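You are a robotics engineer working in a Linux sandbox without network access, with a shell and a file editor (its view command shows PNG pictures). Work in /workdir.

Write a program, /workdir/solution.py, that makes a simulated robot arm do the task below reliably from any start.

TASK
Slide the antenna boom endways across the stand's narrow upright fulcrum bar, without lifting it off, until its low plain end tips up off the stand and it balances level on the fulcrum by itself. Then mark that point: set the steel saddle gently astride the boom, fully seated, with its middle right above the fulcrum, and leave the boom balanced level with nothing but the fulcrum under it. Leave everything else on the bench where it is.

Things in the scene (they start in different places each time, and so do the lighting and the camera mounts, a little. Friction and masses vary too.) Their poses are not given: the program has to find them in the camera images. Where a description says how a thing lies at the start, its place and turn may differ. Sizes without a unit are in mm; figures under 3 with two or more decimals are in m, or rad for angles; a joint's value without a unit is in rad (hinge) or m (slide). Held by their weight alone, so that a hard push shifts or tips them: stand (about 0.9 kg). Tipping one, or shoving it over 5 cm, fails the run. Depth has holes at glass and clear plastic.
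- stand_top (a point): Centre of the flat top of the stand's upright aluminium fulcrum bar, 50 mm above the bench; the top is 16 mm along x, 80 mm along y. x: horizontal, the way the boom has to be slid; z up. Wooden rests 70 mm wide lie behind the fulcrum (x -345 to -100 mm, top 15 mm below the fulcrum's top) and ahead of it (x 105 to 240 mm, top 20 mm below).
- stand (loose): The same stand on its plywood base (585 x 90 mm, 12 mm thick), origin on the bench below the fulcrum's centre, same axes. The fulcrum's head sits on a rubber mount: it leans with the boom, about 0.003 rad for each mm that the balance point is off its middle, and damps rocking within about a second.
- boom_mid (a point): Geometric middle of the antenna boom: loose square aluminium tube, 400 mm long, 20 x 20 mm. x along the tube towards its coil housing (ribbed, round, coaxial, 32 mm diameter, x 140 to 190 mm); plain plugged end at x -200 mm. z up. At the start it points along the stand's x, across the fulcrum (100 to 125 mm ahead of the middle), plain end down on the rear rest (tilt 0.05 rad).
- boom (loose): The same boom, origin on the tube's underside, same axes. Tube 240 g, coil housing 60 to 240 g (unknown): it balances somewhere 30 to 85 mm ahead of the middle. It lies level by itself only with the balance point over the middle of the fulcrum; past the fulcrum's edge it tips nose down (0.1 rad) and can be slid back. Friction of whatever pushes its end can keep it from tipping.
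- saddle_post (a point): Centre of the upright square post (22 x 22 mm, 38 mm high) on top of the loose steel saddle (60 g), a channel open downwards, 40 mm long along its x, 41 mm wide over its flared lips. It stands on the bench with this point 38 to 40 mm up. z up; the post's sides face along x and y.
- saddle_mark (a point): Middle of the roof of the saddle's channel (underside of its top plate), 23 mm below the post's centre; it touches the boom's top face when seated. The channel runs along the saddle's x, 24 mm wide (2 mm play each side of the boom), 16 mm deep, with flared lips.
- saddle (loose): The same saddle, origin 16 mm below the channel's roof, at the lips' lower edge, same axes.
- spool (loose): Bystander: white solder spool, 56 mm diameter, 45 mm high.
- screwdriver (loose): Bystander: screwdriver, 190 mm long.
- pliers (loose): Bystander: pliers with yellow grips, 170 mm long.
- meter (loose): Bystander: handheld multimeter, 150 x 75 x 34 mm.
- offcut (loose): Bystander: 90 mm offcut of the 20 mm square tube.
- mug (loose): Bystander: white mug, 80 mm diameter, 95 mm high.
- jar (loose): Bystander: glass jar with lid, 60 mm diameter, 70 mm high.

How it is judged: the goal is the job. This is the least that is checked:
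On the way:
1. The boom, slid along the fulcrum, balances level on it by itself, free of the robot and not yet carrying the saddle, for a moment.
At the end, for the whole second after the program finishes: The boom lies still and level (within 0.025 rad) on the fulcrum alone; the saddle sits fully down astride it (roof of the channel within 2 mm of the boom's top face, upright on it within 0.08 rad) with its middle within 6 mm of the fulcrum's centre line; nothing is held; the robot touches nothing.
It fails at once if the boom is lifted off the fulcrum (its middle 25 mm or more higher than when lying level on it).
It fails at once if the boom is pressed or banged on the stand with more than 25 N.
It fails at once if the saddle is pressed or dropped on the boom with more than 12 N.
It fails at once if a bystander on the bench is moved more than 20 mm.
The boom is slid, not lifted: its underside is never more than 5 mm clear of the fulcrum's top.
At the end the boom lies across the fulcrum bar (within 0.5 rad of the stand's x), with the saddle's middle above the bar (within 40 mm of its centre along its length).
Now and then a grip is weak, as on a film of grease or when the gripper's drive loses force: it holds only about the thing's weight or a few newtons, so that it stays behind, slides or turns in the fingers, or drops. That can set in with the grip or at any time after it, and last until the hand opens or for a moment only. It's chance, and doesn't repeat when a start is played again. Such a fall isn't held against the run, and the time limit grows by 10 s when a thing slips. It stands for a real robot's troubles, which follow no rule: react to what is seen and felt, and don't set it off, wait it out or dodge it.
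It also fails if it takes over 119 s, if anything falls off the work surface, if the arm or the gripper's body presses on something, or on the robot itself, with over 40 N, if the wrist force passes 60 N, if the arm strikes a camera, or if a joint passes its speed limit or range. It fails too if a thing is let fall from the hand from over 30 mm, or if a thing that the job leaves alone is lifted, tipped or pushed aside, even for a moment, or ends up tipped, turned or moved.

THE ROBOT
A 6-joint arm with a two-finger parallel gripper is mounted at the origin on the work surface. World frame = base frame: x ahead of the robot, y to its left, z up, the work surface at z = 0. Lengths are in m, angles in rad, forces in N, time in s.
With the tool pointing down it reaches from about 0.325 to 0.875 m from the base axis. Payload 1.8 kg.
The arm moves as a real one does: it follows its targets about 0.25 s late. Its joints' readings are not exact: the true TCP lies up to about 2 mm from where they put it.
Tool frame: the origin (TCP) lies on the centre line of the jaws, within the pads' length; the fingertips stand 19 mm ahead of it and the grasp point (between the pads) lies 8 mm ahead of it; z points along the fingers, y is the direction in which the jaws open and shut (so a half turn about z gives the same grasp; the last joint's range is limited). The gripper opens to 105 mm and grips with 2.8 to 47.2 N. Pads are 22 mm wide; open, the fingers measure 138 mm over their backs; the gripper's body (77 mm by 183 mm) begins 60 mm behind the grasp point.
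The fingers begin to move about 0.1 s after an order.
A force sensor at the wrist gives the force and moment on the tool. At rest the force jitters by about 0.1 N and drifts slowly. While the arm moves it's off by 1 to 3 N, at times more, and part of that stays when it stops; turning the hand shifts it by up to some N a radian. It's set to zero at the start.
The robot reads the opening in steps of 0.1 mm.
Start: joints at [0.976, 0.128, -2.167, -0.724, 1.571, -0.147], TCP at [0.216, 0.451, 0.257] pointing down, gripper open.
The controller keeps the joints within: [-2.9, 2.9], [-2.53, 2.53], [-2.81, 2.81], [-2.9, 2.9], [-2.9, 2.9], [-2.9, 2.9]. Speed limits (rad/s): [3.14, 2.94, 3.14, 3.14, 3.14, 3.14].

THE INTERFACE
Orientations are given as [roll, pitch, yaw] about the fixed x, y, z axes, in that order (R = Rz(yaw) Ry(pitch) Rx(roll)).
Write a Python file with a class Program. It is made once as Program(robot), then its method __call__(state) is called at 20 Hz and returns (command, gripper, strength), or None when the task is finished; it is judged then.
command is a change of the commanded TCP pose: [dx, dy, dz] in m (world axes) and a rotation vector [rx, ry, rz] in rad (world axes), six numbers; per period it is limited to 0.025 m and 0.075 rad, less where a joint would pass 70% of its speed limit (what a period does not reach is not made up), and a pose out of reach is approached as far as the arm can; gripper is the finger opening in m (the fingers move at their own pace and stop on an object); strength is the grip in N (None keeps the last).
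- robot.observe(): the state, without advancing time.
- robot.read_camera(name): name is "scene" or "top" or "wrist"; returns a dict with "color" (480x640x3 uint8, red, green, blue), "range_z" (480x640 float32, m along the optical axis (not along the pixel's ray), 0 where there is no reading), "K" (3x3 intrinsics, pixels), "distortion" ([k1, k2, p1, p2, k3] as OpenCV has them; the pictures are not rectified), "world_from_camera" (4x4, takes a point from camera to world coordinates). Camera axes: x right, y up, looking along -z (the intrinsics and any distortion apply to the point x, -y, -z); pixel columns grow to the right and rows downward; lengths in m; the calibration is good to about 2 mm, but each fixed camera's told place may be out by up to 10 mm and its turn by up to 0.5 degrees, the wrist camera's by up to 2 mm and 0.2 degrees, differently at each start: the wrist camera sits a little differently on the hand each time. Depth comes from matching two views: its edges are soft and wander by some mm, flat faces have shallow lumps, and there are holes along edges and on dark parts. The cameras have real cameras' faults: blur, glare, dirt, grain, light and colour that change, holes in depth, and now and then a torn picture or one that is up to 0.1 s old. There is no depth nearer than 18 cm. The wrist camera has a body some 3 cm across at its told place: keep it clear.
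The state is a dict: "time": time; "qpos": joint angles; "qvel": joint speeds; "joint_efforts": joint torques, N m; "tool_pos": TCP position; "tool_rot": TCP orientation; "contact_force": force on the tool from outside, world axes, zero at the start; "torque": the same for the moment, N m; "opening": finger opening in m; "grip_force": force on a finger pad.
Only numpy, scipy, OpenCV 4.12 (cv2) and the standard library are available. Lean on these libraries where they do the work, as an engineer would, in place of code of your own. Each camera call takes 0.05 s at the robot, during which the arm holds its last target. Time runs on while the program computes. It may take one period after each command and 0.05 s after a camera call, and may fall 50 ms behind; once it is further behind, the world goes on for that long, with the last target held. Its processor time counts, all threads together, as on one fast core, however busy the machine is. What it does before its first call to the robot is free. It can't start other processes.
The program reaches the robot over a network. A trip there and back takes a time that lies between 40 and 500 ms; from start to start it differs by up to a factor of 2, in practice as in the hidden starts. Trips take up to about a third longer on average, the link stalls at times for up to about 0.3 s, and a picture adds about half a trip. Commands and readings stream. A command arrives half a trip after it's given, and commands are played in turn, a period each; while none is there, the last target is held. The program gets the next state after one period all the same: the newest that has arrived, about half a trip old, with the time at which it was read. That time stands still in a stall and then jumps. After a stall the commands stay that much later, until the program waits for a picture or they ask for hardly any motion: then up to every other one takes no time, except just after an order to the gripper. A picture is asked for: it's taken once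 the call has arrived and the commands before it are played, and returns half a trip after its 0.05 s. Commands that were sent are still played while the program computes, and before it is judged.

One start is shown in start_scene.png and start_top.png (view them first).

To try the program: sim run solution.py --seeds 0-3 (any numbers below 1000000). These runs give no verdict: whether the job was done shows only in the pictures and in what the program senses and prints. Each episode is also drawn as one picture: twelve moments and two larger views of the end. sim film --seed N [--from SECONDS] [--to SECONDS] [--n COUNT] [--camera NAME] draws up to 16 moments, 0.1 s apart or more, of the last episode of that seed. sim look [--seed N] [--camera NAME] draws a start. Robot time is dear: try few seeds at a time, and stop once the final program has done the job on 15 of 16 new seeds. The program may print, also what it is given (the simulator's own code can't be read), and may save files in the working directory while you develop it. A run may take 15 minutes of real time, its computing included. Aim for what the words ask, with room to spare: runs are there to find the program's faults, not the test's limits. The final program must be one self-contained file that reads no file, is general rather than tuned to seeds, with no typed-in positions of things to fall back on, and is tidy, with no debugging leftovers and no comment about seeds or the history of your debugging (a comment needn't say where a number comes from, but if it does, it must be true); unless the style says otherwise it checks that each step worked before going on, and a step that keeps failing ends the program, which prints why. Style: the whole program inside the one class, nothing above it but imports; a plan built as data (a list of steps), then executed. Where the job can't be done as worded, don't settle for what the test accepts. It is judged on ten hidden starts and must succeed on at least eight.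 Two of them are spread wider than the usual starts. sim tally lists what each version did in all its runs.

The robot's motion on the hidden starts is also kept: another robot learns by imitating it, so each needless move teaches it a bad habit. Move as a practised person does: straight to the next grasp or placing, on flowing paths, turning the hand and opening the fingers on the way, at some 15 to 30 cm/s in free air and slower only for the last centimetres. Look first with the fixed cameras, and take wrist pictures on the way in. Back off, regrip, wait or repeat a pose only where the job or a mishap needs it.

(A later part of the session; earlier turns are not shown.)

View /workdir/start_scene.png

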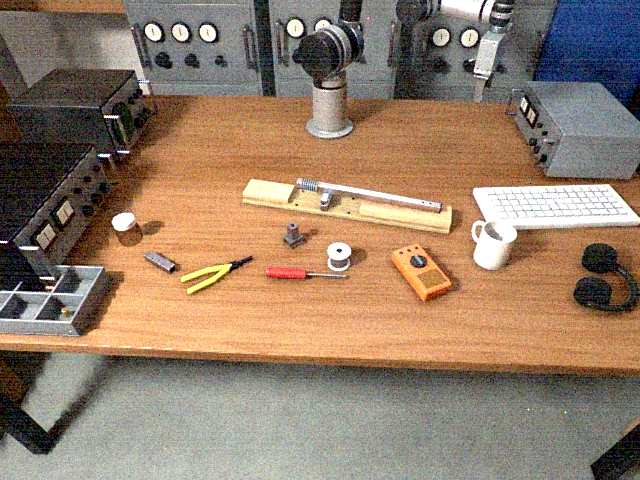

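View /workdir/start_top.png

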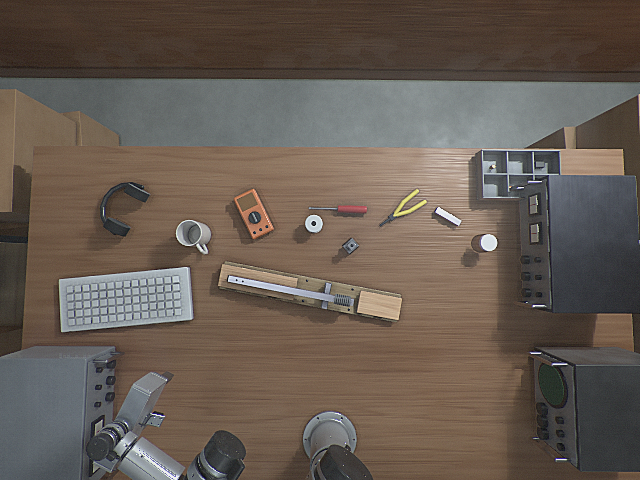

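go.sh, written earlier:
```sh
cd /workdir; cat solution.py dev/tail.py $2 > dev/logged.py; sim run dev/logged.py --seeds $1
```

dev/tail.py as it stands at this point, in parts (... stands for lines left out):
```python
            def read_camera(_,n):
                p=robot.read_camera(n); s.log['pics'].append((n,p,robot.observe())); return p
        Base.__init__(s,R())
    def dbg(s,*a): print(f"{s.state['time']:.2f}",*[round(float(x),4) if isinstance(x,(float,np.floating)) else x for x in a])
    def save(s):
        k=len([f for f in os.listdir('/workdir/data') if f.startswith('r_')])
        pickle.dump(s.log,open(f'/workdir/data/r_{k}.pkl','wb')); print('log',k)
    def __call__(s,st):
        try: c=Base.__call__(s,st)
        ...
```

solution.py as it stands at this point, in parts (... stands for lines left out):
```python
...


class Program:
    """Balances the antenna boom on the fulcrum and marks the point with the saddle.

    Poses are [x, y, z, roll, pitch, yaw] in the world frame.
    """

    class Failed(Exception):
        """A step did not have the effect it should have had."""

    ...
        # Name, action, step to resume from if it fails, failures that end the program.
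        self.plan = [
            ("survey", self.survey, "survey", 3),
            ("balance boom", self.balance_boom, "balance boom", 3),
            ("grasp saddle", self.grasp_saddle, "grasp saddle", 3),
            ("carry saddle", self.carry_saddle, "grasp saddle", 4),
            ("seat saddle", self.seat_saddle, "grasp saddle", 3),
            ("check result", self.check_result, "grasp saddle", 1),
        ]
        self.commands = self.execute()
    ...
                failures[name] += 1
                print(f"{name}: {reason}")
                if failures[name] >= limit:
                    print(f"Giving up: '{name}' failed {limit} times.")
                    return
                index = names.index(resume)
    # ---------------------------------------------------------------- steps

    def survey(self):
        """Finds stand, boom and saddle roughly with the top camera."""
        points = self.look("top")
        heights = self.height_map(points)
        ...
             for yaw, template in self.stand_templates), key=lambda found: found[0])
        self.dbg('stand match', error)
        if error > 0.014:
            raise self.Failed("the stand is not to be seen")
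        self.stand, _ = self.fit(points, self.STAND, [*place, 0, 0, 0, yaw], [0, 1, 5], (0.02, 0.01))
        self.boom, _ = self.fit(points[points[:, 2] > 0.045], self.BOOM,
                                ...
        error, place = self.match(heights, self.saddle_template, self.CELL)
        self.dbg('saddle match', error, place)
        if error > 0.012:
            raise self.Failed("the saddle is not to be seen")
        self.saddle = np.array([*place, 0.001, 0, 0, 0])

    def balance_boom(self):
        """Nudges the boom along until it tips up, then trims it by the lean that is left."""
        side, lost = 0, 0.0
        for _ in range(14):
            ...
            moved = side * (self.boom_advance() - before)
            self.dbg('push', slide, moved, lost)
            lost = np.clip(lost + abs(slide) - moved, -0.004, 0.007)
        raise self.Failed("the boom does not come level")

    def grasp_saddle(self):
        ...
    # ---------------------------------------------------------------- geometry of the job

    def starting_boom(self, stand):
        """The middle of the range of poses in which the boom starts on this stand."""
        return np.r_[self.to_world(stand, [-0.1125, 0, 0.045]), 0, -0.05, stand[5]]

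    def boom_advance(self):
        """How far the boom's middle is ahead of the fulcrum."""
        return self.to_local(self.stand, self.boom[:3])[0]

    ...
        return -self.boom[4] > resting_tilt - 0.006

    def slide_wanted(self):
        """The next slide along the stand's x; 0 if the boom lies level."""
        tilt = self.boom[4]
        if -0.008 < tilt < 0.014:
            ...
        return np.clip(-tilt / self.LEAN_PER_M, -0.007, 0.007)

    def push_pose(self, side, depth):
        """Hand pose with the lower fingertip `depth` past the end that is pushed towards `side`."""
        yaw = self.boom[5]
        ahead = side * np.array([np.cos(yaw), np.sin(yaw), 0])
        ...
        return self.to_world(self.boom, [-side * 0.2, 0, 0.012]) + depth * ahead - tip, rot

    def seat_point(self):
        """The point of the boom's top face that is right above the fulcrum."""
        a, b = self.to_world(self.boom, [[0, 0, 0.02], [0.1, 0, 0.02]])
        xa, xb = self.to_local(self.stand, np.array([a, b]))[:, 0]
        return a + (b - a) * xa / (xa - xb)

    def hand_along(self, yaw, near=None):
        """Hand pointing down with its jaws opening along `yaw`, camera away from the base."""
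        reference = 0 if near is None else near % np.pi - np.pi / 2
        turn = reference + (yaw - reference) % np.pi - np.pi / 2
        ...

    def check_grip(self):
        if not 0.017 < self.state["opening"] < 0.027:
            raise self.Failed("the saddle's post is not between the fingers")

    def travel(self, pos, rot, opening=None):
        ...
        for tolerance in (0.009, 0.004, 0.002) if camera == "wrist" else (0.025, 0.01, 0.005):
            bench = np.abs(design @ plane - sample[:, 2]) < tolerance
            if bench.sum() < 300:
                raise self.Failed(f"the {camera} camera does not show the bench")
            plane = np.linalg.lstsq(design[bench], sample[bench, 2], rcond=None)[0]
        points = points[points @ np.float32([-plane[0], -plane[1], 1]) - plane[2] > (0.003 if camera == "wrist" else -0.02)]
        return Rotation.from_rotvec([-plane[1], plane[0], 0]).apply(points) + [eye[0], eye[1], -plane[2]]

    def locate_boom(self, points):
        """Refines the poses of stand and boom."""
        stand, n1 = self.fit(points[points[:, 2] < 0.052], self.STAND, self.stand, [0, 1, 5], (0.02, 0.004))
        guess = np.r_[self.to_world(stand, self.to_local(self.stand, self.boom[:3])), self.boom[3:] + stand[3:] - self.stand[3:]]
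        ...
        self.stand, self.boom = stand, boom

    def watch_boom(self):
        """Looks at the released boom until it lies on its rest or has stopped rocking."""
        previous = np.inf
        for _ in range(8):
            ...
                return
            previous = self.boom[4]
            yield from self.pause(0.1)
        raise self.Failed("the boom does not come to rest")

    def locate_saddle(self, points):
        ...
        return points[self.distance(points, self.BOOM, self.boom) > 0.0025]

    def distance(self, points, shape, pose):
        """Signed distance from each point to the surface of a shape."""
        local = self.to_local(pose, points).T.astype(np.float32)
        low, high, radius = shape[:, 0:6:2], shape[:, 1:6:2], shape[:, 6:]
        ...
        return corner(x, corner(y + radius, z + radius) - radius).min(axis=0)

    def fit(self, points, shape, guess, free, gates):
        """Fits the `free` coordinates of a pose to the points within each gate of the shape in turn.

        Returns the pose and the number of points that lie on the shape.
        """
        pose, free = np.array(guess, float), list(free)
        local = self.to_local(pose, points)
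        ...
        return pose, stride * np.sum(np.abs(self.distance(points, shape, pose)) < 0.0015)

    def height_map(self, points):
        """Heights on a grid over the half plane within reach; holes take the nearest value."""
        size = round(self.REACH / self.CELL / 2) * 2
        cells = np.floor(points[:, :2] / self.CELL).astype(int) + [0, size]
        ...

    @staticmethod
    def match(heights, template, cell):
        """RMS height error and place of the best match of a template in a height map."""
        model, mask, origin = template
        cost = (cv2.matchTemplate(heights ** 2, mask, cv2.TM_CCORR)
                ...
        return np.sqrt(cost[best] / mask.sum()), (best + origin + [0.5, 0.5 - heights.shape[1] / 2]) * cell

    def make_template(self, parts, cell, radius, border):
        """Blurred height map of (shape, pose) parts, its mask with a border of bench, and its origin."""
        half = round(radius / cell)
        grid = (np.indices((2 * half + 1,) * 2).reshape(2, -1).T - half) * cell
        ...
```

```bash
cd /workdir; cp solution.py dev/v1.py; cat > solution.py <<'E'
import cv2
import numpy as np
from scipy import ndimage
from scipy.optimize import least_squares
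from scipy.spatial.transform import Rotation


class Program:
    """Balances the antenna boom on the fulcrum and marks the point with the saddle.

    The boom is nudged along with one finger of the open, leaning hand, from where the wrist
    camera sees its tilt. Things are located by fitting their shapes to depth pictures.
    A pose is [x, y, z, roll, pitch, yaw] in the world frame.
    """

    class Failed(Exception):
        """A step did not work. `resume` overrides the step that the plan goes back to."""

        def __init__(self, reason, resume=None):
            super().__init__(reason)
            self.resume = resume

    # Shapes are unions of boxes, in mm: x range, y range, z range, radius of the edges along x.
    STAND = np.array([
        [-345, 240, -45, 45, -20, 12, 0],    # base
        [-345, -100, -35, 35, -20, 35, 0],   # rear rest
        [105, 240, -35, 35, -20, 30, 0],     # front rest
        [-8, 8, -40, 40, -20, 50, 0],        # fulcrum
    ]) / 1000
    BOOM = np.array([
        [-200, 200, -10, 10, 0, 20, 0],      # tube
        [140, 190, -16, 16, -6, 26, 16],     # coil housing
    ]) / 1000
    SADDLE = np.array([
        [-11, 11, -11, 11, 16, 58, 0],       # post
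        [-20, 20, -16, 16, 16, 20, 0],       # top plate
        [-20, 20, 12, 16, 5, 20, 0],         # walls
        [-20, 20, -16, -12, 5, 20, 0],
        [-20, 20, 14, 18, 2, 6, 2],          # flared lips
        [-20, 20, -18, -14, 2, 6, 2],
        [-20, 20, 16.5, 20.5, -1, 3, 2],
        [-20, 20, -20.5, -16.5, -1, 3, 2],
    ]) / 1000
    HAND = np.array([
        [-11, 11, -38, 38, -52, 19, 0],      # fingers, opened for the post
        [-39, 39, -92, 92, -140, -52, 0],    # body
        [39, 104, -40, 0, -155, -115, 0],    # camera
        [-45, 45, -45, 45, -300, -140, 0],   # wrist
    ]) / 1000

    PERIOD = 0.05
    REACH = 0.875
    CELL = 0.004                # grid of the height maps
    SAFE_HEIGHT = 0.135         # the empty hand clears the boom
    YAW_RANGE = 2.1             # keeps the last joint in its range

    TRAVEL_SPEED = 0.28
    NEAR_SPEED = 0.15
    PUSH_SPEED = 0.04
    SEAT_SPEED = 0.012
    TURN_SPEED = 1.3

    REST_DROP = 0.015           # rear rest below the fulcrum's top
    FOREMOST_BALANCE = 0.085    # balance point ahead of the boom's middle, at most
    LEAN_PER_M = 3.0            # tilt of the boom per offset of its balance point
    TRIMMED = (-0.008, 0.013)   # tilts (nose down is positive) that need no further push
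    LEVEL = 0.018               # beyond this tilt the boom has been upset
    PUSH_STEP = 0.010           # too short to skip the 16 mm wide fulcrum
    EASE_OFF = 0.006            # frees the boom's end from the finger's friction
    HAND_LEAN = 0.4
    FULLY_OPEN = 0.105
    FINGERTIP = 0.019

    ROOF = 0.016                # above the saddle's origin
    HOLD = 0.053                # TCP above the saddle's origin; leaves the channel in depth range
    HOVER = 0.024               # roof above the boom for the last look
    POST_OPENING = 0.043
    CARRY_GRIP = 20.0
    SEAT_GRIP = 3.5             # lets the post slide in the pads before it presses hard

    def __init__(self, robot):
        self.robot = robot
        self.stand_templates = self.make_stand_templates()
        self.saddle_template = self.make_saddle_template()
        self.rays = {}
        self.state = self.target = None
        self.opening, self.strength = self.FULLY_OPEN, self.CARRY_GRIP
        self.stand = self.boom = self.saddle = self.saddle_home = None
        self.clutter = self.surroundings = None
        self.search_height = 0.11
        # Name, action, step to resume from if it fails, failures that end the program.
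        self.plan = [
            ("survey", self.survey, "survey", 4),
            ("balance boom", self.balance_boom, "balance boom", 3),
            ("find saddle", self.find_saddle, "find saddle", 4),
            ("grasp saddle", self.grasp_saddle, "find saddle", 4),
            ("carry saddle", self.carry_saddle, "find saddle", 4),
            ("seat saddle", self.seat_saddle, "find saddle", 3),
            ("check result", self.check_result, "find saddle", 3),
        ]
        self.commands = self.execute()

    def __call__(self, state):
        self.state = state
        command = next(self.commands, None)
        return None if command is None else (command, self.opening, self.strength)

    def execute(self):
        self.target = self.hand_pose()
        names = [step[0] for step in self.plan]
        failures = dict.fromkeys(names, 0)
        index = 0
        while index < len(self.plan):
            name, action, resume, limit = self.plan[index]
            try:
                yield from action() or ()
                index += 1
            except self.Failed as failure:
                failures[name] += 1
                print(f"{name}: {failure}")
                if failures[name] >= limit:
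                    print(f"Giving up: '{name}' failed {limit} times.")
                    return
                index = names.index(failure.resume or resume)

    # ---------------------------------------------------------------- steps of the plan

    def survey(self):
        """Finds stand, boom and saddle roughly with the top camera."""
        points = self.take_points("top")
        heights = self.height_map(points)
        coarse = cv2.resize(heights, None, fx=0.5, fy=0.5, interpolation=cv2.INTER_AREA)
        matches = [(*self.match(coarse, template, 2 * self.CELL), yaw)
                   for yaw, template in self.stand_templates]
        error, place, yaw = min(matches, key=lambda found: found[0])
        if error > 0.014:
            raise self.Failed("the stand is not to be seen")
        self.stand, _ = self.fit(points, self.STAND, [*place, 0, 0, 0, yaw], [0, 1, 5], (0.02, 0.01))
        self.boom, _ = self.fit(points[points[:, 2] > 0.045], self.BOOM,
                                self.starting_boom(self.stand), [0, 1, 5], (0.02, 0.01))
        error, place = self.match(heights, self.saddle_template, self.CELL)
        if error > 0.012:
            raise self.Failed("the saddle is not to be seen")
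        self.saddle = self.saddle_home = np.array([*place, 0.0015, 0, 0, 0])
        self.clutter = points[(points[:, 2] > 0.012) & (self.apart(points, place) > 0.045)]

    def balance_boom(self):
        """Nudges the boom along until it tips up, then trims it by the lean that is left."""
        side = 0
        for _ in range(14):
            slide = self.slide_wanted()
            if slide == 0:
                return
            if np.sign(slide) != side:
                side, slack = np.sign(slide), 0.0
                yield from self.travel(self.raised(self.push_pose(side, -0.025), 0.025), self.FULLY_OPEN)
                yield from self.pause(0.25)
                self.look(self.locate_boom)
                lead_in = (self.push_pose(side, -0.012), self.NEAR_SPEED)
                continue
            wanted = self.boom_advance() + slide
            yield from self.nudge(slide, slack, lead_in)
            yield from self.watch_boom()
            # What the boom fell short by is added to the next push.
            slack = np.clip(slack + 0.7 * side * (wanted - self.boom_advance()), -0.004, 0.007)
            lead_in = (self.push_pose(side, slack - 0.004), 2 * self.PUSH_SPEED)
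        raise self.Failed("the boom does not come level")

    def find_saddle(self):
        """Looks at the saddle on the way down to it; each further search is made from higher up."""
        view = self.hand_along([*self.saddle[:2], self.search_height], self.boom[5])
        self.search_height = min(self.search_height + 0.06, 0.28)
        yield from self.travel(view, self.POST_OPENING)
        yield from self.pause(0.25)
        self.look(self.locate_saddle)
        on_boom = self.distance(self.saddle_roof()[None], self.BOOM, self.boom)[0] < 0.02
        if abs(self.boom[4]) > self.LEVEL and not on_boom:
            raise self.Failed("the boom has been upset", "balance boom")

    def grasp_saddle(self):
        """Takes the saddle by its post. If it lies awkwardly, stands it up in the clear instead."""
        grasp, ready = self.choose_grasp()
        self.search_height = 0.17
        above = np.r_[self.to_world(grasp, [0, 0, -0.034]), grasp[3:]]
        yield from self.move([(above, self.NEAR_SPEED), (grasp, 0.08)])
        yield from self.pause(0.2)
        self.opening, self.strength = 0.0, self.CARRY_GRIP
        yield from self.wait_for(lambda: self.state["opening"] < 0.026 and self.state["grip_force"] > 0.2, 2)
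        if np.linalg.norm((self.hand_pose() - grasp)[:3]) > 0.01:
            self.target = self.hand_pose()
            yield from self.release()
            raise self.Failed("the hand did not get to the saddle")
        self.check_grip()
        if not ready:
            yield from self.put_saddle_back()
            raise self.Failed("the saddle lay awkwardly and has been stood up")

    def carry_saddle(self):
        """Brings the saddle to just above the boom at the fulcrum."""
        hover = self.raised(self.hand_along(self.seat_point(), self.boom[5]),
                            self.HOLD - self.ROOF + self.HOVER)
        yield from self.carry(hover, hover[2] + 0.022)
        yield from self.pause(0.35)
        self.check_grip()

    def seat_saddle(self):
        """Sees held saddle and fulcrum in one picture, lowers the one on the other and lets go."""
        try:
            self.look(self.locate_held_saddle)
        except self.Failed:
            yield from self.put_saddle_back()
            raise
        if abs(self.boom[4]) > self.LEVEL:
            yield from self.put_saddle_back()
            raise self.Failed("the boom has been upset", "balance boom")
        seated = self.carried(self.hand_pose(), self.saddle, self.seated_saddle())
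        gap = max(self.target[2] - seated[2], 0.0)
        unloaded = self.state["contact_force"][2]

        def load():
            self.check_grip()
            return self.state["contact_force"][2] - unloaded

        self.strength = self.SEAT_GRIP
        yield from self.move([(self.raised(seated, 0.85 * gap), 0.035),
                              (self.raised(seated, 0.15 * gap), 0.035),
                              (self.raised(seated, -0.001), self.SEAT_SPEED)], stop=lambda: load() > 4)
        yield from self.wait_for(lambda: load() > 1.5 or self.hand_pose()[2] < seated[2] + 0.0007, 1.5)
        yield from self.release()
        yield from self.move([(self.raised(self.target, 0.06), self.NEAR_SPEED)])

    def check_result(self):
        """Confirms that the boom lies level with the saddle fully down above the fulcrum."""
        yield from self.pause(0.2)
        self.saddle = self.seated_saddle()
        self.look(self.locate_saddle)
        offset = self.to_local(self.stand, self.saddle_roof())[0]
        gap = self.to_local(self.boom, self.saddle_roof())[2] - 0.02
        report = (f"boom tilt {self.boom[4]:.3f} rad, saddle {1000 * offset:.1f} mm from "
                  f"the fulcrum's middle, its roof {1000 * gap:.1f} mm above the boom")
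        if abs(self.boom[4]) > self.LEVEL or abs(offset) > 0.0035 or abs(gap) > 0.0015:
            raise self.Failed(report)
        print(f"Done: {report}.")

    # ---------------------------------------------------------------- handling the boom

    def starting_boom(self, stand):
        """The middle of the range of poses in which the boom starts on this stand."""
        return np.r_[self.to_world(stand, [-0.1125, 0, 0.045]), 0, -0.05, stand[5]]

    def boom_advance(self):
        """How far the boom's middle is ahead of the fulcrum."""
        return self.to_local(self.stand, self.boom[:3])[0]

    def tail_is_down(self):
        overhang = 0.2 - self.boom_advance() - 0.008
        return -self.boom[4] > self.REST_DROP / overhang - 0.006

    def slide_wanted(self):
        """The next slide along the stand's x; 0 if the boom lies level."""
        tilt = self.boom[4]
        if self.TRIMMED[0] < tilt < self.TRIMMED[1]:
            return 0.0
        if self.tail_is_down():
            return max(self.PUSH_STEP, 0.002 - self.boom_advance() - self.FOREMOST_BALANCE)
        if tilt > 0.05:
            return -self.PUSH_STEP
        return np.clip(-tilt / self.LEAN_PER_M, -0.007, 0.007)

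    def push_pose(self, side, depth):
        """Hand pose with the lower fingertip `depth` past the end that is pushed towards `side`."""
        pose = self.hand_along(self.to_world(self.boom, [-side * 0.2, 0, 0.012]), self.boom[5])
        ahead = side * np.array([np.cos(self.boom[5]), np.sin(self.boom[5]), 0])
        lower_finger = -np.sign(self.rotation(pose).apply([0, 1, 0]) @ ahead)
        pose[3] += lower_finger * self.HAND_LEAN
        tip = self.rotation(pose).apply([0, lower_finger * self.FULLY_OPEN / 2, self.FINGERTIP])
        pose[:3] += depth * ahead - tip
        return pose

    def nudge(self, slide, slack, lead_in):
        """Pushes the boom along by `slide` and eases off so that it is free to tip."""
        side, depth = np.sign(slide), abs(slide) + slack
        pushed, eased = self.push_pose(side, depth), self.push_pose(side, depth - self.EASE_OFF)
        ahead = (pushed - eased)[:3] / self.EASE_OFF
        reached = []

        def eased_off():
            reached.append((self.hand_pose() - eased)[:3] @ ahead)
            return max(reached) > 0.001 and reached[-1] < max(reached) - 0.0015

        yield from self.move([lead_in, (pushed, self.PUSH_SPEED)])
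        yield from self.move([(eased, self.NEAR_SPEED)], blend=0.2)
        yield from self.wait_for(eased_off, 1.5)
        yield from self.pause(0.1)
        self.boom[:3] += abs(slide) * side * self.rotation(self.boom).apply([1, 0, 0])

    def watch_boom(self):
        """Looks at the released boom until it lies on its rest or has stopped rocking."""
        tilts = []
        for _ in range(10):
            self.look(self.locate_boom)
            now, tilt = self.state["time"], self.boom[4]
            if self.tail_is_down() or tilts and abs(tilt - tilts[-1]) < 0.002:
                return
            tilts.append(tilt)
            yield from self.wait_for(lambda: self.state["time"] > now + 0.12, 0.15)
        raise self.Failed("the boom does not come to rest")

    # ---------------------------------------------------------------- handling the saddle

    def seat_point(self):
        """The point of the boom's top face that is right above the fulcrum."""
        ends = self.to_world(self.boom, [[0, 0, 0.02], [0.1, 0, 0.02]])
        x0, x1 = self.to_local(self.stand, ends)[:, 0]
        return ends[0] + (ends[1] - ends[0]) * x0 / (x0 - x1)

    def seated_saddle(self):
        return self.raised(np.r_[self.seat_point(), self.boom[3:]], -self.ROOF)

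    def saddle_roof(self):
        return self.to_world(self.saddle, [0, 0, self.ROOF])

    def choose_grasp(self):
        """A hand pose on the post that touches nothing else, and whether it suits the seating.

        The one that suits comes down along the post with the jaws opening along the channel.
        """
        centre = self.to_world(self.saddle, [0, 0, self.HOLD - 0.008])
        options = []
        for quarter in range(4):
            for slant in (0, 0.5, -0.5, 0.95, -0.95, 1.1, -1.1, 1.25, -1.25):
                turn = self.rotation(self.saddle) * Rotation.from_euler("xyz", [np.pi, slant, quarter * np.pi / 2])
                pose = self.make_pose(centre - turn.apply([0, 0, 0.008]), turn)
                tips = self.to_world(pose, [[x, y, self.FINGERTIP] for x in self.HAND[0, :2] for y in self.HAND[0, 2:4]])
                pose = self.raised(pose, max(0, 0.004 - tips[:, 2].min()))
                if abs(pose[3] - np.pi) < 0.6 and abs(pose[4]) < 0.85:
                    options.append(((abs(slant), quarter % 2 == 0, abs(pose[5] - self.target[5])), pose))
        for (slant, crosswise, _), pose in sorted(options, key=lambda option: option[0]):
            if self.hand_fits(pose):
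                return pose, not (slant or crosswise)
        raise self.Failed("there is no room for the hand at the saddle")

    def hand_fits(self, pose):
        """Whether the arm can take the hand to a pose, and it is clear of everything seen there."""
        wrist = self.to_world(pose, [0, 0, -0.25])
        if abs(pose[5]) > self.YAW_RANGE or np.hypot(*wrist[:2]) > self.REACH:
            return False
        range_out = self.apart(self.clutter, pose)
        obstacles = np.r_[self.surroundings[::5], self.clutter[(range_out > 0.07) & (range_out < 0.35)]]
        return np.sum(self.distance(obstacles, self.HAND, pose) < 0.003) < 5

    def carry(self, goal, height):
        """Takes the held saddle up, across at `height` and straight down to `goal`."""
        start = self.target
        above = np.r_[goal[:2], height, goal[3:]]
        path = [(goal, 0.08)]
        if self.apart(start, goal) > 0.004 or np.abs(start - goal)[3:].max() > 0.1:
            lifted = self.raised(start, np.clip(height - start[2], 0, 0.04))
            far = np.abs(self.to_local(self.stand, start[:3])[1]) > 0.09
            clear = lifted + (0.25 if far else 0.0) * (above - lifted)
            clear[2] = height
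            path = [(lifted, 0.18), (clear, self.TRAVEL_SPEED), (above, self.TRAVEL_SPEED)] + path
        yield from self.move(path, stop=self.check_grip)

    def put_saddle_back(self):
        """Stands the held saddle upright where it was first seen."""
        self.check_grip()
        homes = [np.r_[self.saddle_home[:5], yaw] for yaw in np.arange(0, 2 * np.pi, np.pi / 12)]
        poses = [self.carried(self.hand_pose(), self.saddle, home) for home in homes]
        # Fingers that point away from the base suit the arm best.
        poses.sort(key=lambda pose: 0.2 * abs(pose[5] - self.target[5])
                   - self.rotation(pose).apply([0, 0, 1])[:2] @ pose[:2])
        goal = next((pose for pose in poses if self.hand_fits(self.raised(pose, -0.01))), None)
        if goal is None:
            raise self.Failed("there is no room to put the saddle back")
        yield from self.carry(goal, 0.16)
        yield from self.pause(0.3)
        yield from self.release()
        self.saddle = self.saddle_home

    def release(self):
        self.opening = self.POST_OPENING
        if not (yield from self.wait_for(lambda: self.state["opening"] > 0.026, 2)):
            raise self.Failed("the fingers do not open")

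    def check_grip(self):
        if not 0.017 < self.state["opening"] < 0.027:
            self.saddle = np.r_[self.state["tool_pos"][:2], self.saddle[2:]]
            raise self.Failed("the saddle's post is not between the fingers")

    # ---------------------------------------------------------------- poses

    @staticmethod
    def rotation(pose):
        return Rotation.from_euler("xyz", pose[3:])

    @staticmethod
    def make_pose(position, rotation):
        """A hand pose; its roll is kept around pi so that poses can be interpolated."""
        roll, pitch, yaw = rotation.as_euler("xyz")
        return np.r_[position, roll % (2 * np.pi), pitch, yaw]

    @staticmethod
    def hand_along(position, yaw):
        """Hand pointing down with its jaws opening along `yaw`, camera away from the base."""
        return np.r_[position, np.pi, 0, yaw % np.pi - np.pi / 2]

    @staticmethod
    def raised(pose, height):
        return pose + [0, 0, height, 0, 0, 0]

    @staticmethod
    def apart(points, place):
        """Horizontal distance."""
        return np.linalg.norm(points[..., :2] - place[:2], axis=-1)

    def to_world(self, pose, points):
        return self.rotation(pose).apply(points) + pose[:3]

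    def to_local(self, pose, points):
        return (points - pose[:3]) @ self.rotation(pose).as_matrix()

    def carried(self, hand, held, goal):
        """The hand pose that brings a thing from pose `held` to pose `goal`."""
        turn = self.rotation(goal) * self.rotation(held).inv() * self.rotation(hand)
        return self.make_pose(self.to_world(goal, self.to_local(held, hand[:3])), turn)

    def hand_pose(self):
        return self.make_pose(self.state["tool_pos"], Rotation.from_euler("xyz", self.state["tool_rot"]))

    # ---------------------------------------------------------------- motion

    def travel(self, goal, opening):
        """Takes the empty hand through free air, setting the fingers on the way."""
        start, path = self.target, []
        distance = self.apart(start, goal)
        if start[2] < self.SAFE_HEIGHT and (distance > 0.06 or abs(start[4]) > 0.1):
            withdrawn = self.to_world(start, [0, 0, -0.015])
            path.append(np.r_[withdrawn[:2], self.SAFE_HEIGHT, start[3:]])
        if goal[2] < self.SAFE_HEIGHT and start[2] < 0.2 and distance > 0.06:
            nearly = goal + (start - goal) * 0.03 / distance
            path.append(np.r_[nearly[:2], self.SAFE_HEIGHT, nearly[3:]])
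        self.opening = opening
        yield from self.move([(pose, self.TRAVEL_SPEED) for pose in path + [goal]])

    def move(self, waypoints, blend=0.35, stop=None):
        """Follows (pose, speed) waypoints with rounded corners and smooth ends, until `stop()`."""
        poses = np.array([self.target] + [pose for pose, _ in waypoints])
        legs = np.diff(poses, axis=0)
        spans = np.maximum(np.linalg.norm(legs[:, :3], axis=1) / [speed for _, speed in waypoints],
                           np.linalg.norm(legs[:, 3:], axis=1) / self.TURN_SPEED)
        knots = np.r_[0, np.cumsum(spans + 1e-6)]
        times = self.PERIOD * np.arange(np.ceil(knots[-1] / self.PERIOD) + 1)
        window = np.hanning(round(blend / self.PERIOD) + 3)[1:-1]
        steps = [np.convolve(np.diff(np.interp(times, knots, track)), window / window.sum())
                 for track in poses.T]
        for step in np.transpose(steps):
            if stop and stop():
                return
            turn = self.rotation(self.target + step) * self.rotation(self.target).inv()
            self.target = self.target + step
            yield np.r_[step[:3], turn.as_rotvec()]

    def pause(self, seconds):
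        for _ in range(round(seconds / self.PERIOD)):
            yield np.zeros(6)

    def wait_for(self, condition, seconds):
        for command in self.pause(seconds):
            if condition():
                return True
            yield command
        return False

    # ---------------------------------------------------------------- locating things

    def look(self, locate):
        """Runs `locate` on a wrist picture; a picture it cannot use is taken again."""
        for tries_left in (2, 1, 0):
            try:
                return locate(self.take_points("wrist"))
            except self.Failed:
                if not tries_left:
                    raise

    def locate_boom(self, points):
        """Refines the poses of stand and boom."""
        stand, on_stand = self.fit(points[points[:, 2] < 0.052], self.STAND, self.stand,
                                   [0, 1, 5], (0.02, 0.004))
        guess = self.boom + stand - self.stand
        guess[:3] = self.to_world(stand, self.to_local(self.stand, self.boom[:3]))
        points = points[points[:, 2] > 0.038]
        points = points[self.distance(points, self.STAND, stand) > 0.003]
        boom, on_boom = self.fit(points, self.BOOM, guess, [0, 1, 2, 4, 5], (0.025, 0.004))
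        clearance = self.to_local(boom, self.to_world(stand, [0, 0, 0.05]))[2]
        if on_stand < 2500 or on_boom < 1200 or abs(clearance) > 0.003:
            raise self.Failed("the boom is not to be seen on the fulcrum")
        self.stand, self.boom = stand, boom

    def locate_saddle(self, points):
        """Finds the free saddle around its expected place, standing or lying."""
        if self.saddle is not self.saddle_home:
            self.locate_boom(points)
        loose = self.off_stand_and_boom(points[self.apart(points, self.saddle) < 0.25])
        for lump in sorted(self.lumps(loose), key=lambda lump: self.apart(lump.mean(axis=0), self.saddle))[:3]:
            pose, share = self.fit_saddle(lump)
            if share > 0.78:
                self.saddle = pose
                self.surroundings = points[self.distance(points, self.SADDLE, pose) > 0.006]
                return
        raise self.Failed("the saddle is not to be seen")

    def fit_saddle(self, lump):
        """The saddle pose that explains most of a lump of points, and the share that it explains."""
        sample = lump[::len(lump) // 500 + 1]
        top = np.percentile(lump[:, 2], 95)
        post = np.median(lump[lump[:, 2] > top - 0.005, :2], axis=0)
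        standing = [np.r_[post, top - 0.058, 0, 0, yaw] for yaw in np.arange(6) * np.pi / 6]
        fits = [self.fit(sample, self.SADDLE, guess, [0, 1, 2, 5], (0.008,)) for guess in standing]
        free = [0, 1, 2, 5]
        if max(count for _, count in fits) < 0.85 * len(sample):
            free = range(6)
            for roll, pitch in ((0, 0), (1.73, 0), (0, 1.8)):
                for yaw in np.arange(8) * np.pi / 4:
                    guess = self.raised(np.r_[lump.mean(axis=0), roll, pitch, yaw], -0.008)
                    guess[:3] = self.to_world(guess, [0, 0, -0.027])
                    fits.append(self.fit(sample, self.SADDLE, guess, free, (0.02,)))
        best, _ = max(fits, key=lambda found: found[1])
        pose, count = self.fit(lump, self.SADDLE, best, free, (0.004,))
        return pose, count / len(lump)

    def locate_held_saddle(self, points):
        """Finds the boom, and the saddle in the fingers, where it may have slid or turned."""
        self.check_grip()
        held = np.r_[self.to_world(self.hand_pose(), [0, 0, self.HOLD]), 0, 0, self.boom[5]]
        self.locate_boom(points[(self.apart(points, held) > 0.035) | (points[:, 2] < 0.052)])
        self.surroundings = points[self.apart(points, held) > 0.05]
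        lump = self.off_stand_and_boom(points[(self.apart(points, held) < 0.05) & (points[:, 2] > 0.054)])
        pose, count = self.fit(lump, self.SADDLE, held, [0, 1, 2], (0.008, 0.003))
        if count < 0.9 * len(lump):
            for slid in (0, 0.008, 0.016):
                for roll in (0, -0.4, 0.4):
                    guess = self.raised(held, self.HOLD) + [0, 0, 0, roll, 0, 0]
                    guess[:3] = self.to_world(guess, [0, 0, -self.HOLD - slid])
                    other, other_count = self.fit(lump, self.SADDLE, guess, [0, 1, 2, 3], (0.01, 0.003))
                    if other_count > 1.03 * count:
                        pose, count = other, other_count
        if count < max(200, 0.6 * len(lump)):
            raise self.Failed("the saddle is not to be seen in the fingers")
        self.saddle = pose

    def off_stand_and_boom(self, points):
        points = points[self.distance(points, self.STAND, self.stand) > 0.003]
        return points[self.distance(points, self.BOOM, self.boom) > 0.0025]

    def lumps(self, points):
        """The connected groups of points that are about as large as the saddle."""
        if len(points) == 0:
            return []
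        cells = tuple(((points[:, :2] - points[:, :2].min(axis=0)) / 0.003).astype(int).T)
        counts = np.zeros([index.max() + 1 for index in cells])
        np.add.at(counts, cells, 1)
        labels, number = ndimage.label(counts > 1, np.ones((3, 3)))
        label_of = labels[cells]
        sizes = np.bincount(label_of, minlength=number + 1)
        groups = [points[label_of == label] for label in range(1, number + 1) if sizes[label] > 250]
        return [group for group in groups
                if 0.028 < np.ptp(group[:, :2], axis=0).max() < 0.1 and np.ptp(group[:, 2]) > 0.02]

    # ---------------------------------------------------------------- depth pictures and shapes

    def take_points(self, camera):
        """A depth picture as world points, with the camera's tilt and height corrected by the bench.

        The bench itself is left out of wrist pictures.
        """
        picture = self.robot.read_camera(camera)
        self.state = self.robot.observe()
        depth, wrist = picture["range_z"], camera == "wrist"
        if camera not in self.rays:
            pixels = np.indices(depth.shape, np.float32)[::-1].reshape(2, -1).T.copy()
            x, y = cv2.undistortPoints(pixels, np.array(picture["K"]), np.array(picture["distortion"]))[:, 0].T
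            self.rays[camera] = np.c_[x, -y, -np.ones_like(x)]
        good = depth > 0
        if wrist:
            # Soft edges leave points hanging between a thing and its background.
            jump = cv2.morphologyEx(cv2.medianBlur(depth, 3), cv2.MORPH_GRADIENT, np.ones((3, 3)))
            good &= jump < 0.03 * depth
        index = np.flatnonzero(good)
        transform = np.array(picture["world_from_camera"], np.float32)
        eye = transform[:3, 3]
        points = (self.rays[camera][index] * depth.ravel()[index, None]) @ transform[:3, :3].T
        sample = points[::23].astype(float)
        design = np.c_[sample[:, :2], np.ones(len(sample))]
        plane = np.array([0, 0, -eye[2]])
        for tolerance in (0.009, 0.004, 0.002) if wrist else (0.025, 0.01, 0.005):
            bench = np.abs(design @ plane - sample[:, 2]) < tolerance
            if bench.sum() < 500:
                raise self.Failed(f"the {camera} camera does not show the bench")
            plane = np.linalg.lstsq(design[bench], sample[bench, 2], rcond=None)[0]
        heights = points @ np.float32([-plane[0], -plane[1], 1]) - plane[2]
        points = points[heights > (0.003 if wrist else -0.02)]
        return Rotation.from_rotvec([-plane[1], plane[0], 0]).apply(points) + [eye[0], eye[1], -plane[2]]

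    def distance(self, points, shape, pose):
        """Signed distance from each point to the surface of a shape."""
        local = self.to_local(pose, points).T
        low, high, radius = shape[:, 0:6:2], shape[:, 1:6:2], shape[:, 6:]
        middle, half = (low + high) / 2, (high - low) / 2
        x, y, z = (np.abs(local[i] - middle[:, i, None]) - half[:, i, None] for i in range(3))

        def corner(a, b):
            return np.sqrt(np.maximum(a, 0) ** 2 + np.maximum(b, 0) ** 2) + np.minimum(np.maximum(a, b), 0)

        return corner(x, corner(y + radius, z + radius) - radius).min(axis=0)

    def fit(self, points, shape, guess, free, gates):
        """Fits the `free` coordinates of a pose to the points within each gate of the shape in turn.

        Returns the pose and the number of points that lie on the shape.
        """
        pose, free = np.array(guess, float), list(free)
        local, margin = self.to_local(pose, points), 1.5 * gates[0]
        low, high = shape[:, 0:6:2].min(axis=0) - margin, shape[:, 1:6:2].max(axis=0) + margin
        points = points[np.all((local > low) & (local < high), axis=1)]
        stride = len(points) // 3000 + 1
        points = points[::stride]
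        # The unknowns are mm of motion of the shape's far end. They start at 10 because the
        # solver's step sizes are relative to them.
        basis = np.diag([1, 1, 1] + [1 / np.abs(shape).max()] * 3)[free] / 1000
        start = np.full(len(free), 10.0)

        def residuals(unknowns, near):
            change = unknowns - start
            # The weak pull to the guess settles what the picture leaves open.
            return np.r_[1000 * self.distance(near, shape, pose + change @ basis), 0.5 * change]

        for gate in gates:
            near = points[np.abs(self.distance(points, shape, pose)) < gate]
            if len(near) < 30:
                return pose, 0
            result = least_squares(residuals, start, args=(near,), loss="soft_l1", f_scale=200 * gate,
                                   diff_step=0.01, xtol=1e-3, ftol=1e-4, max_nfev=15)
            pose = pose + (result.x - start) @ basis
        return pose, stride * np.sum(np.abs(self.distance(points, shape, pose)) < 0.0015)

    def height_map(self, points):
        """Heights on a grid over the half plane within reach; holes take the nearest value."""
        size = 2 * round(self.REACH / self.CELL / 2)
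        cells = np.floor(points[:, :2] / self.CELL).astype(int) + [0, size]
        inside = np.all((cells >= 0) & (cells < [size, 2 * size]), axis=1)
        heights = np.full((size, 2 * size), np.nan, np.float32)
        heights[tuple(cells[inside].T)] = np.clip(points[inside, 2], 0, 0.1)
        nearest = ndimage.distance_transform_edt(np.isnan(heights), return_distances=False, return_indices=True)
        return heights[tuple(nearest)]

    @staticmethod
    def match(heights, template, cell):
        """RMS height error and place of the best match of a template in a height map."""
        model, mask, origin = template
        cost = (cv2.matchTemplate(heights ** 2, mask, cv2.TM_CCORR)
                - 2 * cv2.matchTemplate(heights, model, cv2.TM_CCORR) + np.sum(model ** 2))
        best = np.unravel_index(cost.argmin(), cost.shape)
        return np.sqrt(cost[best] / mask.sum()), (best + origin + [0.5, 0.5 - heights.shape[1] / 2]) * cell

    def make_template(self, parts, cell, radius, border):
        """Blurred height map of (shape, pose) parts, its mask with a border of bench, and its origin."""
        half = round(radius / cell)
        grid = (np.indices((2 * half + 1,) * 2).reshape(2, -1).T - half) * cell
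        model = np.zeros(len(grid), np.float32)
        for shape, pose in parts:
            x, y, z = self.to_local(pose, np.c_[grid, np.full(len(grid), pose[2])]).T
            for x0, x1, y0, y1, _, top, _ in shape:
                covered = (x > x0) & (x < x1) & (y > y0) & (y < y1)
                model[covered] = np.maximum(model, pose[2] + top - z)[covered]
        model = model.reshape(2 * half + 1, -1)
        mask = (ndimage.distance_transform_edt(model == 0) <= border / cell).astype(np.float32)
        rows, columns = ndimage.find_objects(mask.astype(int))[0]
        model = ndimage.gaussian_filter(model, 0.004 / cell) * mask
        return model[rows, columns], mask[rows, columns], half - np.array([rows.start, columns.start])

    def make_stand_templates(self):
        templates = []
        for yaw in np.linspace(-np.pi, np.pi, 72, endpoint=False):
            pose = np.array([0, 0, 0, 0, 0, yaw])
            parts = [(self.STAND, pose), (self.BOOM, self.starting_boom(pose))]
            templates.append((yaw, self.make_template(parts, 2 * self.CELL, 0.38, 0.016)))
        return templates

    def make_saddle_template(self):
        """From the top camera the saddle looks much the same at any yaw."""
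        pose = np.array([0, 0, 0.001, 0, 0, np.pi / 8])
        return self.make_template([(self.SADDLE, pose)], self.CELL, 0.05, 0.012)
E
cat > dev/tail.py <<'E'


import pickle, os
np.set_printoptions(precision=4,suppress=True,linewidth=200)
Base=Program
class Program(Base):
    def __init__(s,robot):
        s.log={'pics':[],'st':[]}
        class R:
            def observe(_): return robot.observe()
            def read_camera(_,n):
                p=robot.read_camera(n); s.log['pics'].append((n,p,robot.observe())); return p
        Base.__init__(s,R())
    def dbg(s,*a): print(f"{s.state['time']:.2f}",*[round(float(x),4) if isinstance(x,(float,np.floating)) else x for x in a])
    def locate_boom(s,p):
        Base.locate_boom(s,p); s.dbg('boom',s.to_local(s.stand,s.boom[:3])[:2],(s.boom-s.stand)[4:])
    def nudge(s,a,b,c):
        s.dbg(' push',a,b); yield from Base.nudge(s,a,b,c)
    def fit_saddle(s,l):
        r=Base.fit_saddle(s,l); s.dbg('saddle',*r,len(l)); return r
    def locate_held_saddle(s,p):
        Base.locate_held_saddle(s,p); s.dbg('held',s.to_local(s.hand_pose(),s.saddle[:3]),s.saddle[3])
    def save(s):
        k=len([f for f in os.listdir('/workdir/data') if f.startswith('r_')])
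        pickle.dump(s.log,open(f'/workdir/data/r_{k}.pkl','wb')); print('log',k)
    def __call__(s,st):
        try: c=Base.__call__(s,st)
        except Exception: s.save(); raise
        if c is None: s.save()
        else: s.log['st'].append((st,c,s.target))
        return c
E
bash dev/go.sh 2-5
```

```text
seed 2: stopped at 80.35 s: the program stopped with an error, or used up its computing time (80.35 s, 0.53 s of it while the program computed)
  peaks (forces smoothed over 0.04 s; joint_speed as a share of its limit): {'wrist_N': 10.24, 'joint_speed': 0.32}
  printed:
    Traceback (most recent call last):
      File "/workdir/dev/logged.py", line 722, in __call__
        if c is None: s.save()
                      ~~~~~~^^
      File "/workdir/dev/logged.py", line 718, in save
        pickle.dump(s.log,open(f'/workdir/data/r_{k}.pkl','wb')); print('log',k)
        ~~~~~~~~~~~^^^^^^^^^^^^^^^^^^^^^^^^^^^^^^^^^^^^^^^^^^^^^
    OSError: [Errno 27] File too large
    2.68 boom [-0.111   0.0023] [-0.048  -0.0086]
    2.68  push 0.028 0.0
    5.48 boom [-0.0842  0.002 ] [-0.0533 -0.0121]
    5.48  push 0.01 0.0009
    7.48 boom [-0.0742  0.0027] [-0.0553 -0.022 ]
    7.48  push 0.01 0.0008
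    9.47 boom [-0.0647  0.0028] [-0.0569 -0.028 ]
    9.47  push 0.01 0.0012
    11.47 boom [-0.0546  0.0029] [-0.0594 -0.0355]
    11.47  push 0.01 0.0011
    13.47 boom [-0.0443  0.0027] [-0.0106 -0.0396]
    13.92 boom [-0.0444  0.0027] [-0.0103 -0.0391]
    13.92  push 0.0034 0.001
    16.02 boom [-0.0411  0.0024] [-0.0017 -0.0344]
    16.46 boom [-0.0409  0.0024] [-0.0013 -0.034 ]
    18.61 saddle [ 0.626  -0.0733  0.0014  0.      0.      1.8256] 0.9688 1700
    22.67 boom [-0.0208  0.0018] [ 0.0871 -0.0351]
    22.67 held [-0.0003  0.0008  0.055 ] 0.0
    seat saddle: the boom has been upset
    27.72 boom [-0.0212  0.0019] [ 0.0867 -0.0345]
    27.72  push -0.01 0.0
    30.02 boom [-0.0305  0.0024] [ 0.0908 -0.0343]
    30.47 boom [-0.03    0.0024] [ 0.091  -0.0342]
    30.47  push -0.01 0.0009
    32.71 boom [-0.0618  0.0035] [ 0.0848 -0.039 ]
    33.15 boom [-0.083   0.0044] [ 0.0886 -0.0398]
    33.60 boom [-0.0843  0.0044] [ 0.0884 -0.0396]
    33.60  push -0.01 -0.004
    35.99 boom [-0.0998  0.0048] [ 0.0197 -0.0435]
    36.44 boom [-0.0977  0.0047] [ 0.0187 -0.0443]
    36.44  push -0.0062 -0.004
    38.33 boom [-0.0983  0.0051] [-0.0511 -0.0608]
    40.68 boom [-0.0971  0.005 ] [-0.0508 -0.0608]
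    40.68  push 0.0141 0.0
    43.08 boom [-0.0837  0.0042] [-0.0531 -0.0672]
    43.08  push 0.01 0.0005
    45.02 boom [-0.0746  0.0044] [-0.0548 -0.0786]
    45.02  push 0.01 0.0011
    47.02 boom [-0.0649  0.0039] [-0.0568 -0.0839]
    47.02  push 0.01 0.0013
    49.02 boom [-0.0549  0.0035] [-0.0593 -0.0947]
    49.02  push 0.01 0.0013
    51.02 boom [-0.0452  0.0027] [-0.0111 -0.1031]
    51.47 boom [-0.0452  0.0028] [-0.0118 -0.1034]
    51.47  push 0.0039 0.0015
    53.52 boom [-0.0405  0.002 ] [ 0.0009 -0.096 ]
    53.96 boom [-0.04   0.002] [ 0.0005 -0.0961]
    56.06 saddle [ 0.6312 -0.0726  0.0015  0.      0.      1.3138] 0.9649 969
    60.32 boom [-0.0211  0.0002] [ 0.0871 -0.0913]
    60.32 held [-0.0009 -0.0003  0.051 ] 0.0
    seat saddle: the boom has been upset
    65.47 boom [-0.0217  0.0007] [ 0.0869 -0.0916]
    65.47  push -0.01 0.0
    67.77 boom [-0.0308  0.002 ] [ 0.0909 -0.0939]
    68.22 boom [-0.0309  0.0021] [ 0.0913 -0.0942]
    68.22  push -0.01 0.0005
    70.16 boom [-0.0726  0.0063] [ 0.0586 -0.0993]
    70.61 boom [-0.0514  0.0046] [ 0.0026 -0.1029]
    71.05 boom [-0.0443  0.0039] [ 0.0032 -0.1026]
    72.85 saddle [ 0.6311 -0.0766  0.0015  0.      0.      1.2962] 0.9668 993
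    77.12 boom [-0.0582  0.0045] [-0.0582 -0.1111]
    77.12 held [-0.0005  0.0002  0.0511] 0.0
    seat saddle: the boom has been upset
    Giving up: 'seat saddle' failed 3 times.
seed 3: ran (67.18 s, 0.47 s of it while the program computed)
  peaks (forces smoothed over 0.04 s; joint_speed as a share of its limit): {'wrist_N': 3.71, 'joint_speed': 0.41}
  printed:
    2.47 boom [-0.1189 -0.0003] [-0.0477 -0.0067]
    2.47  push 0.0359 0.0
    5.50 boom [-0.0834 -0.001 ] [-0.0536 -0.0056]
    5.50  push 0.01 0.0003
    7.56 boom [-0.0744 -0.0008] [-0.0555 -0.0046]
    7.56  push 0.01 0.001
    9.61 boom [-0.0642 -0.0012] [-0.0572 -0.0031]
    9.61  push 0.01 0.0008
    11.66 boom [-0.0546 -0.0014] [-0.0598 -0.0007]
    11.66  push 0.01 0.0011
    13.70 boom [-0.0454 -0.0015] [-0.0622  0.0028]
    13.70  push 0.01 0.0017
    15.75 boom [-0.0347 -0.0019] [0.0352 0.0124]
    16.25 boom [-0.0344 -0.0017] [0.0017 0.0117]
    16.73 boom [-0.0346 -0.0016] [0.0023 0.0119]
    19.39 saddle [ 0.7024 -0.1273  0.0014  0.      0.      0.5076] 0.9673 1347
    24.50 boom [-0.0153 -0.0016] [0.0833 0.0069]
    24.50 held [-0.0002  0.0005  0.0547] 0.0
    seat saddle: the boom has been upset
    30.29 boom [-0.0151 -0.0016] [0.0837 0.0069]
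    30.29  push -0.01 0.0
    32.67 boom [-0.0246 -0.0016] [0.0873 0.0078]
    33.17 boom [-0.0246 -0.0015] [0.0873 0.0077]
    33.17  push -0.01 0.0003
    35.61 boom [-0.0369 -0.0019] [0.0075 0.012 ]
    36.10 boom [-0.0361 -0.0018] [0.008  0.0104]
    38.24 saddle [ 0.703  -0.1214  0.0012  0.      0.      1.5591] 0.9722 936
    43.01 boom [-0.052  -0.0017] [-0.0603  0.0024]
    43.01 held [-0.0002 -0.0003  0.0543] 0.0
    seat saddle: the boom has been upset
    49.35 boom [-0.0519 -0.0017] [-0.0606  0.0034]
    49.35  push 0.01 0.0
    51.69 boom [-0.0426 -0.0017] [-0.0626  0.0052]
    51.69  push 0.01 0.0005
    53.73 boom [-0.0337 -0.0017] [0.0611 0.0144]
    54.23 boom [-0.0334 -0.0017] [0.006  0.0132]
    54.73 boom [-0.033  -0.0017] [0.0056 0.0134]
    57.32 saddle [ 0.703  -0.1244  0.0015  0.      0.      1.5841] 0.9294 978
    62.08 boom [-0.0137 -0.0017] [0.0824 0.0099]
    62.08 held [-0.0006  0.0007  0.0544] 0.0
    seat saddle: the boom has been upset
    Giving up: 'seat saddle' failed 3 times.
    log 3
seed 4: stopped at 94.27 s: the program stopped with an error, or used up its computing time (94.27 s, 0.68 s of it while the program computed)
  peaks (forces smoothed over 0.04 s; joint_speed as a share of its limit): {'wrist_N': 12.43, 'joint_speed': 0.45}
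  printed:
    Traceback (most recent call last):
      File "/workdir/dev/logged.py", line 722, in __call__
        if c is None: s.save()
                      ~~~~~~^^
      File "/workdir/dev/logged.py", line 718, in save
        pickle.dump(s.log,open(f'/workdir/data/r_{k}.pkl','wb')); print('log',k)
        ~~~~~~~~~~~^^^^^^^^^^^^^^^^^^^^^^^^^^^^^^^^^^^^^^^^^^^^^
    OSError: [Errno 27] File too large
    2.71 boom [-0.1109 -0.0007] [-0.0488 -0.0065]
    2.71  push 0.0279 0.0
    5.63 boom [-0.0834 -0.0006] [-0.0535 -0.0112]
    5.63  push 0.01 0.0003
    7.75 boom [-0.074  -0.0002] [-0.0553 -0.0211]
    7.75  push 0.01 0.0007
    9.87 boom [-0.0636 -0.0004] [-0.0575 -0.0211]
    9.87  push 0.01 0.0004
    11.99 boom [-0.0535 -0.0002] [ 0.0107 -0.0272]
    12.51 boom [-0.0545 -0.0001] [ 0.0071 -0.0255]
    13.03 boom [-0.0544 -0.0001] [ 0.0071 -0.0268]
    14.94 saddle [0.6068 0.0133 0.0014 0.     0.     0.0356] 0.963 1326
    20.18 boom [-0.0339 -0.0006] [ 0.094  -0.0202]
    20.18 held [0.0007 0.     0.0547] 0.0
    seat saddle: the boom has been upset
    25.39 boom [-0.0343 -0.0006] [ 0.0941 -0.0207]
    25.39  push -0.01 0.0
    27.81 boom [-0.0449 -0.0002] [ 0.0991 -0.0185]
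    28.32 boom [-0.0443 -0.0002] [ 0.0994 -0.0181]
    28.32  push -0.01 -0.0
    30.39 boom [-0.0835  0.    ] [ 0.078  -0.0158]
    30.90 boom [-0.0963  0.0001] [ 0.0931 -0.0158]
    31.43 boom [-0.0972  0.0001] [ 0.0943 -0.0156]
    31.43  push -0.01 -0.004
    33.94 boom [-0.1085 -0.0001] [ 0.0185 -0.0177]
    34.47 boom [-0.1141  0.0001] [ 0.0205 -0.0172]
    34.47  push -0.0068 -0.004
    36.53 boom [-0.1206 -0.0003] [ 0.0188 -0.0267]
    37.05 boom [-0.1147  0.    ] [-0.0484 -0.0314]
    39.47 boom [-0.1146 -0.0001] [-0.0481 -0.0315]
    39.47  push 0.0316 0.0
    42.43 boom [-0.0834 -0.0006] [-0.0533 -0.0395]
    42.43  push 0.01 0.0003
    44.56 boom [-0.0742 -0.0005] [-0.0552 -0.0468]
    44.56  push 0.01 0.0008
    46.67 boom [-0.0642 -0.0009] [-0.0569 -0.0514]
    46.67  push 0.01 0.0008
    48.79 boom [-0.0542 -0.001 ] [ 0.0013 -0.0608]
    49.31 boom [-0.0546 -0.0007] [ 0.0061 -0.0593]
    49.83 boom [-0.0545 -0.0008] [ 0.0055 -0.0599]
    51.74 saddle [0.6017 0.0118 0.0015 0.     0.     1.2851] 0.9571 1003
    56.08 boom [-0.0333 -0.0015] [ 0.094  -0.0537]
    56.08 held [-0.0015 -0.0005  0.0552] -0.0109
    seat saddle: the boom has been upset
    61.58 boom [-0.0334 -0.0014] [ 0.0939 -0.0544]
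    61.58  push -0.01 0.0
    64.00 boom [-0.044  -0.0006] [ 0.0991 -0.0525]
    64.51 boom [-0.0438 -0.0007] [ 0.0992 -0.053 ]
    64.51  push -0.01 -0.0003
    66.58 boom [-0.086   0.0006] [ 0.0844 -0.0449]
    67.11 boom [-0.0969  0.0012] [ 0.0966 -0.0464]
    67.62 boom [-0.097   0.0012] [ 0.0984 -0.0453]
    67.62  push -0.01 -0.004
    70.13 boom [-0.1085  0.0009] [ 0.0185 -0.0433]
    70.66 boom [-0.1084  0.0009] [ 0.0198 -0.0433]
    70.66  push -0.0066 -0.004
    72.74 boom [-0.108   0.0011] [-0.05   -0.0475]
    75.16 boom [-0.1075  0.001 ] [-0.049  -0.0471]
    75.16  push 0.0245 0.0
    77.92 boom [-0.0834  0.0002] [-0.0532 -0.0538]
    77.92  push 0.01 0.0003
    80.04 boom [-0.0742  0.0001] [-0.0553 -0.0638]
    80.04  push 0.01 0.0008
    82.16 boom [-0.0642 -0.0001] [-0.0575 -0.0696]
    82.16  push 0.01 0.0008
    84.28 boom [-0.0541 -0.0008] [ 0.006  -0.0701]
    84.79 boom [-0.0543 -0.0009] [ 0.0067 -0.07  ]
    86.71 saddle [0.6033 0.0146 0.0014 0.     0.     1.2754] 0.9595 964
    91.02 boom [-0.0353 -0.0015] [ 0.0949 -0.0688]
    91.02 held [-0.0014 -0.0019  0.0509] 0.0
    seat saddle: the boom has been upset
    Giving up: 'seat saddle' failed 3 times.
seed 5: ran (50.04 s, 2.88 s of it while the program computed)
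  peaks (forces smoothed over 0.04 s; joint_speed as a share of its limit): {'wrist_N': 4.12, 'joint_speed': 0.45}
  printed:
    2.38 boom [-0.1192 -0.0005] [-0.0474 -0.0083]
    2.38  push 0.0362 0.0
    5.39 boom [-0.0841 -0.0009] [-0.0328 -0.0115]
    5.83 boom [-0.084  -0.0007] [-0.0397 -0.0117]
    6.28 boom [-0.0844 -0.0011] [-0.0369 -0.0131]
    6.73 boom [-0.0846 -0.0008] [-0.0354 -0.0117]
    6.73  push 0.007 0.0011
    8.73 boom [-0.0784 -0.0004] [-0.0006 -0.0199]
    9.18 boom [-0.078  -0.0005] [-0.0008 -0.0203]
    11.18 saddle [0.6035 0.0519 0.0014 0.     0.     0.2759] 0.9486 1167
    16.04 boom [-0.0573 -0.0007] [ 0.1115 -0.0199]
    16.04 held [-0.0005  0.0009  0.055 ] 0.0
    seat saddle: the boom has been upset
    21.34 boom [-0.0577 -0.0005] [ 0.1115 -0.0211]
    21.34  push -0.01 0.0
    23.64 boom [-0.0674 -0.0002] [ 0.1185 -0.022 ]
    24.09 boom [-0.0678 -0.0001] [ 0.1187 -0.0226]
    24.09  push -0.01 -0.0001
    26.04 boom [-0.091   0.0016] [ 0.0615 -0.0382]
    26.49 boom [-0.0797  0.0015] [ 0.0123 -0.0418]
    26.93 boom [-0.0798  0.0014] [ 0.0129 -0.0414]
    28.84 saddle [0.5987 0.0593 0.0014 0.     0.     1.5384] 0.9606 862
    seat saddle: the boom is not to be seen on the fulcrum
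    36.85 saddle [ 0.7205  0.1219  0.0273  1.3774 -0.0028  3.9229] 0.5658 3017
    37.47 saddle [0.7244 0.1317 0.0275 1.3687 0.0108 4.6487] 0.5725 2772
    37.47 saddle [ 0.7967 -0.0494 -0.001   1.1443  0.5396 -0.1902] 0.6618 1369
    38.49 saddle [0.7217 0.124  0.0274 1.373  0.0009 4.0458] 0.5805 2794
    38.49 saddle [ 0.8101 -0.0933  0.0199  1.9587  0.7988  3.6615] 0.5851 1386
    find saddle: the saddle is not to be seen
    40.38 saddle [0.7248 0.1337 0.0274 1.3728 0.0022 4.7375] 0.6004 1782
    40.38 saddle [0.4281 0.0006 0.0538 0.     0.     1.4269] 0.9604 632
    45.22 boom [-0.0961  0.0013] [-0.0504 -0.1068]
    45.22 held [-0.0005  0.0007  0.0573] 0.022
    seat saddle: the boom has been upset
    Giving up: 'seat saddle' failed 3 times.
    log 2
seed 2 drawn, picture: /workdir/pics/film_11_2.png
seed 3 drawn, picture: /workdir/pics/film_11_3.png
seed 4 drawn, picture: /workdir/pics/film_11_4.png
seed 5 drawn, picture: /workdir/pics/film_11_5.png
4 run
```

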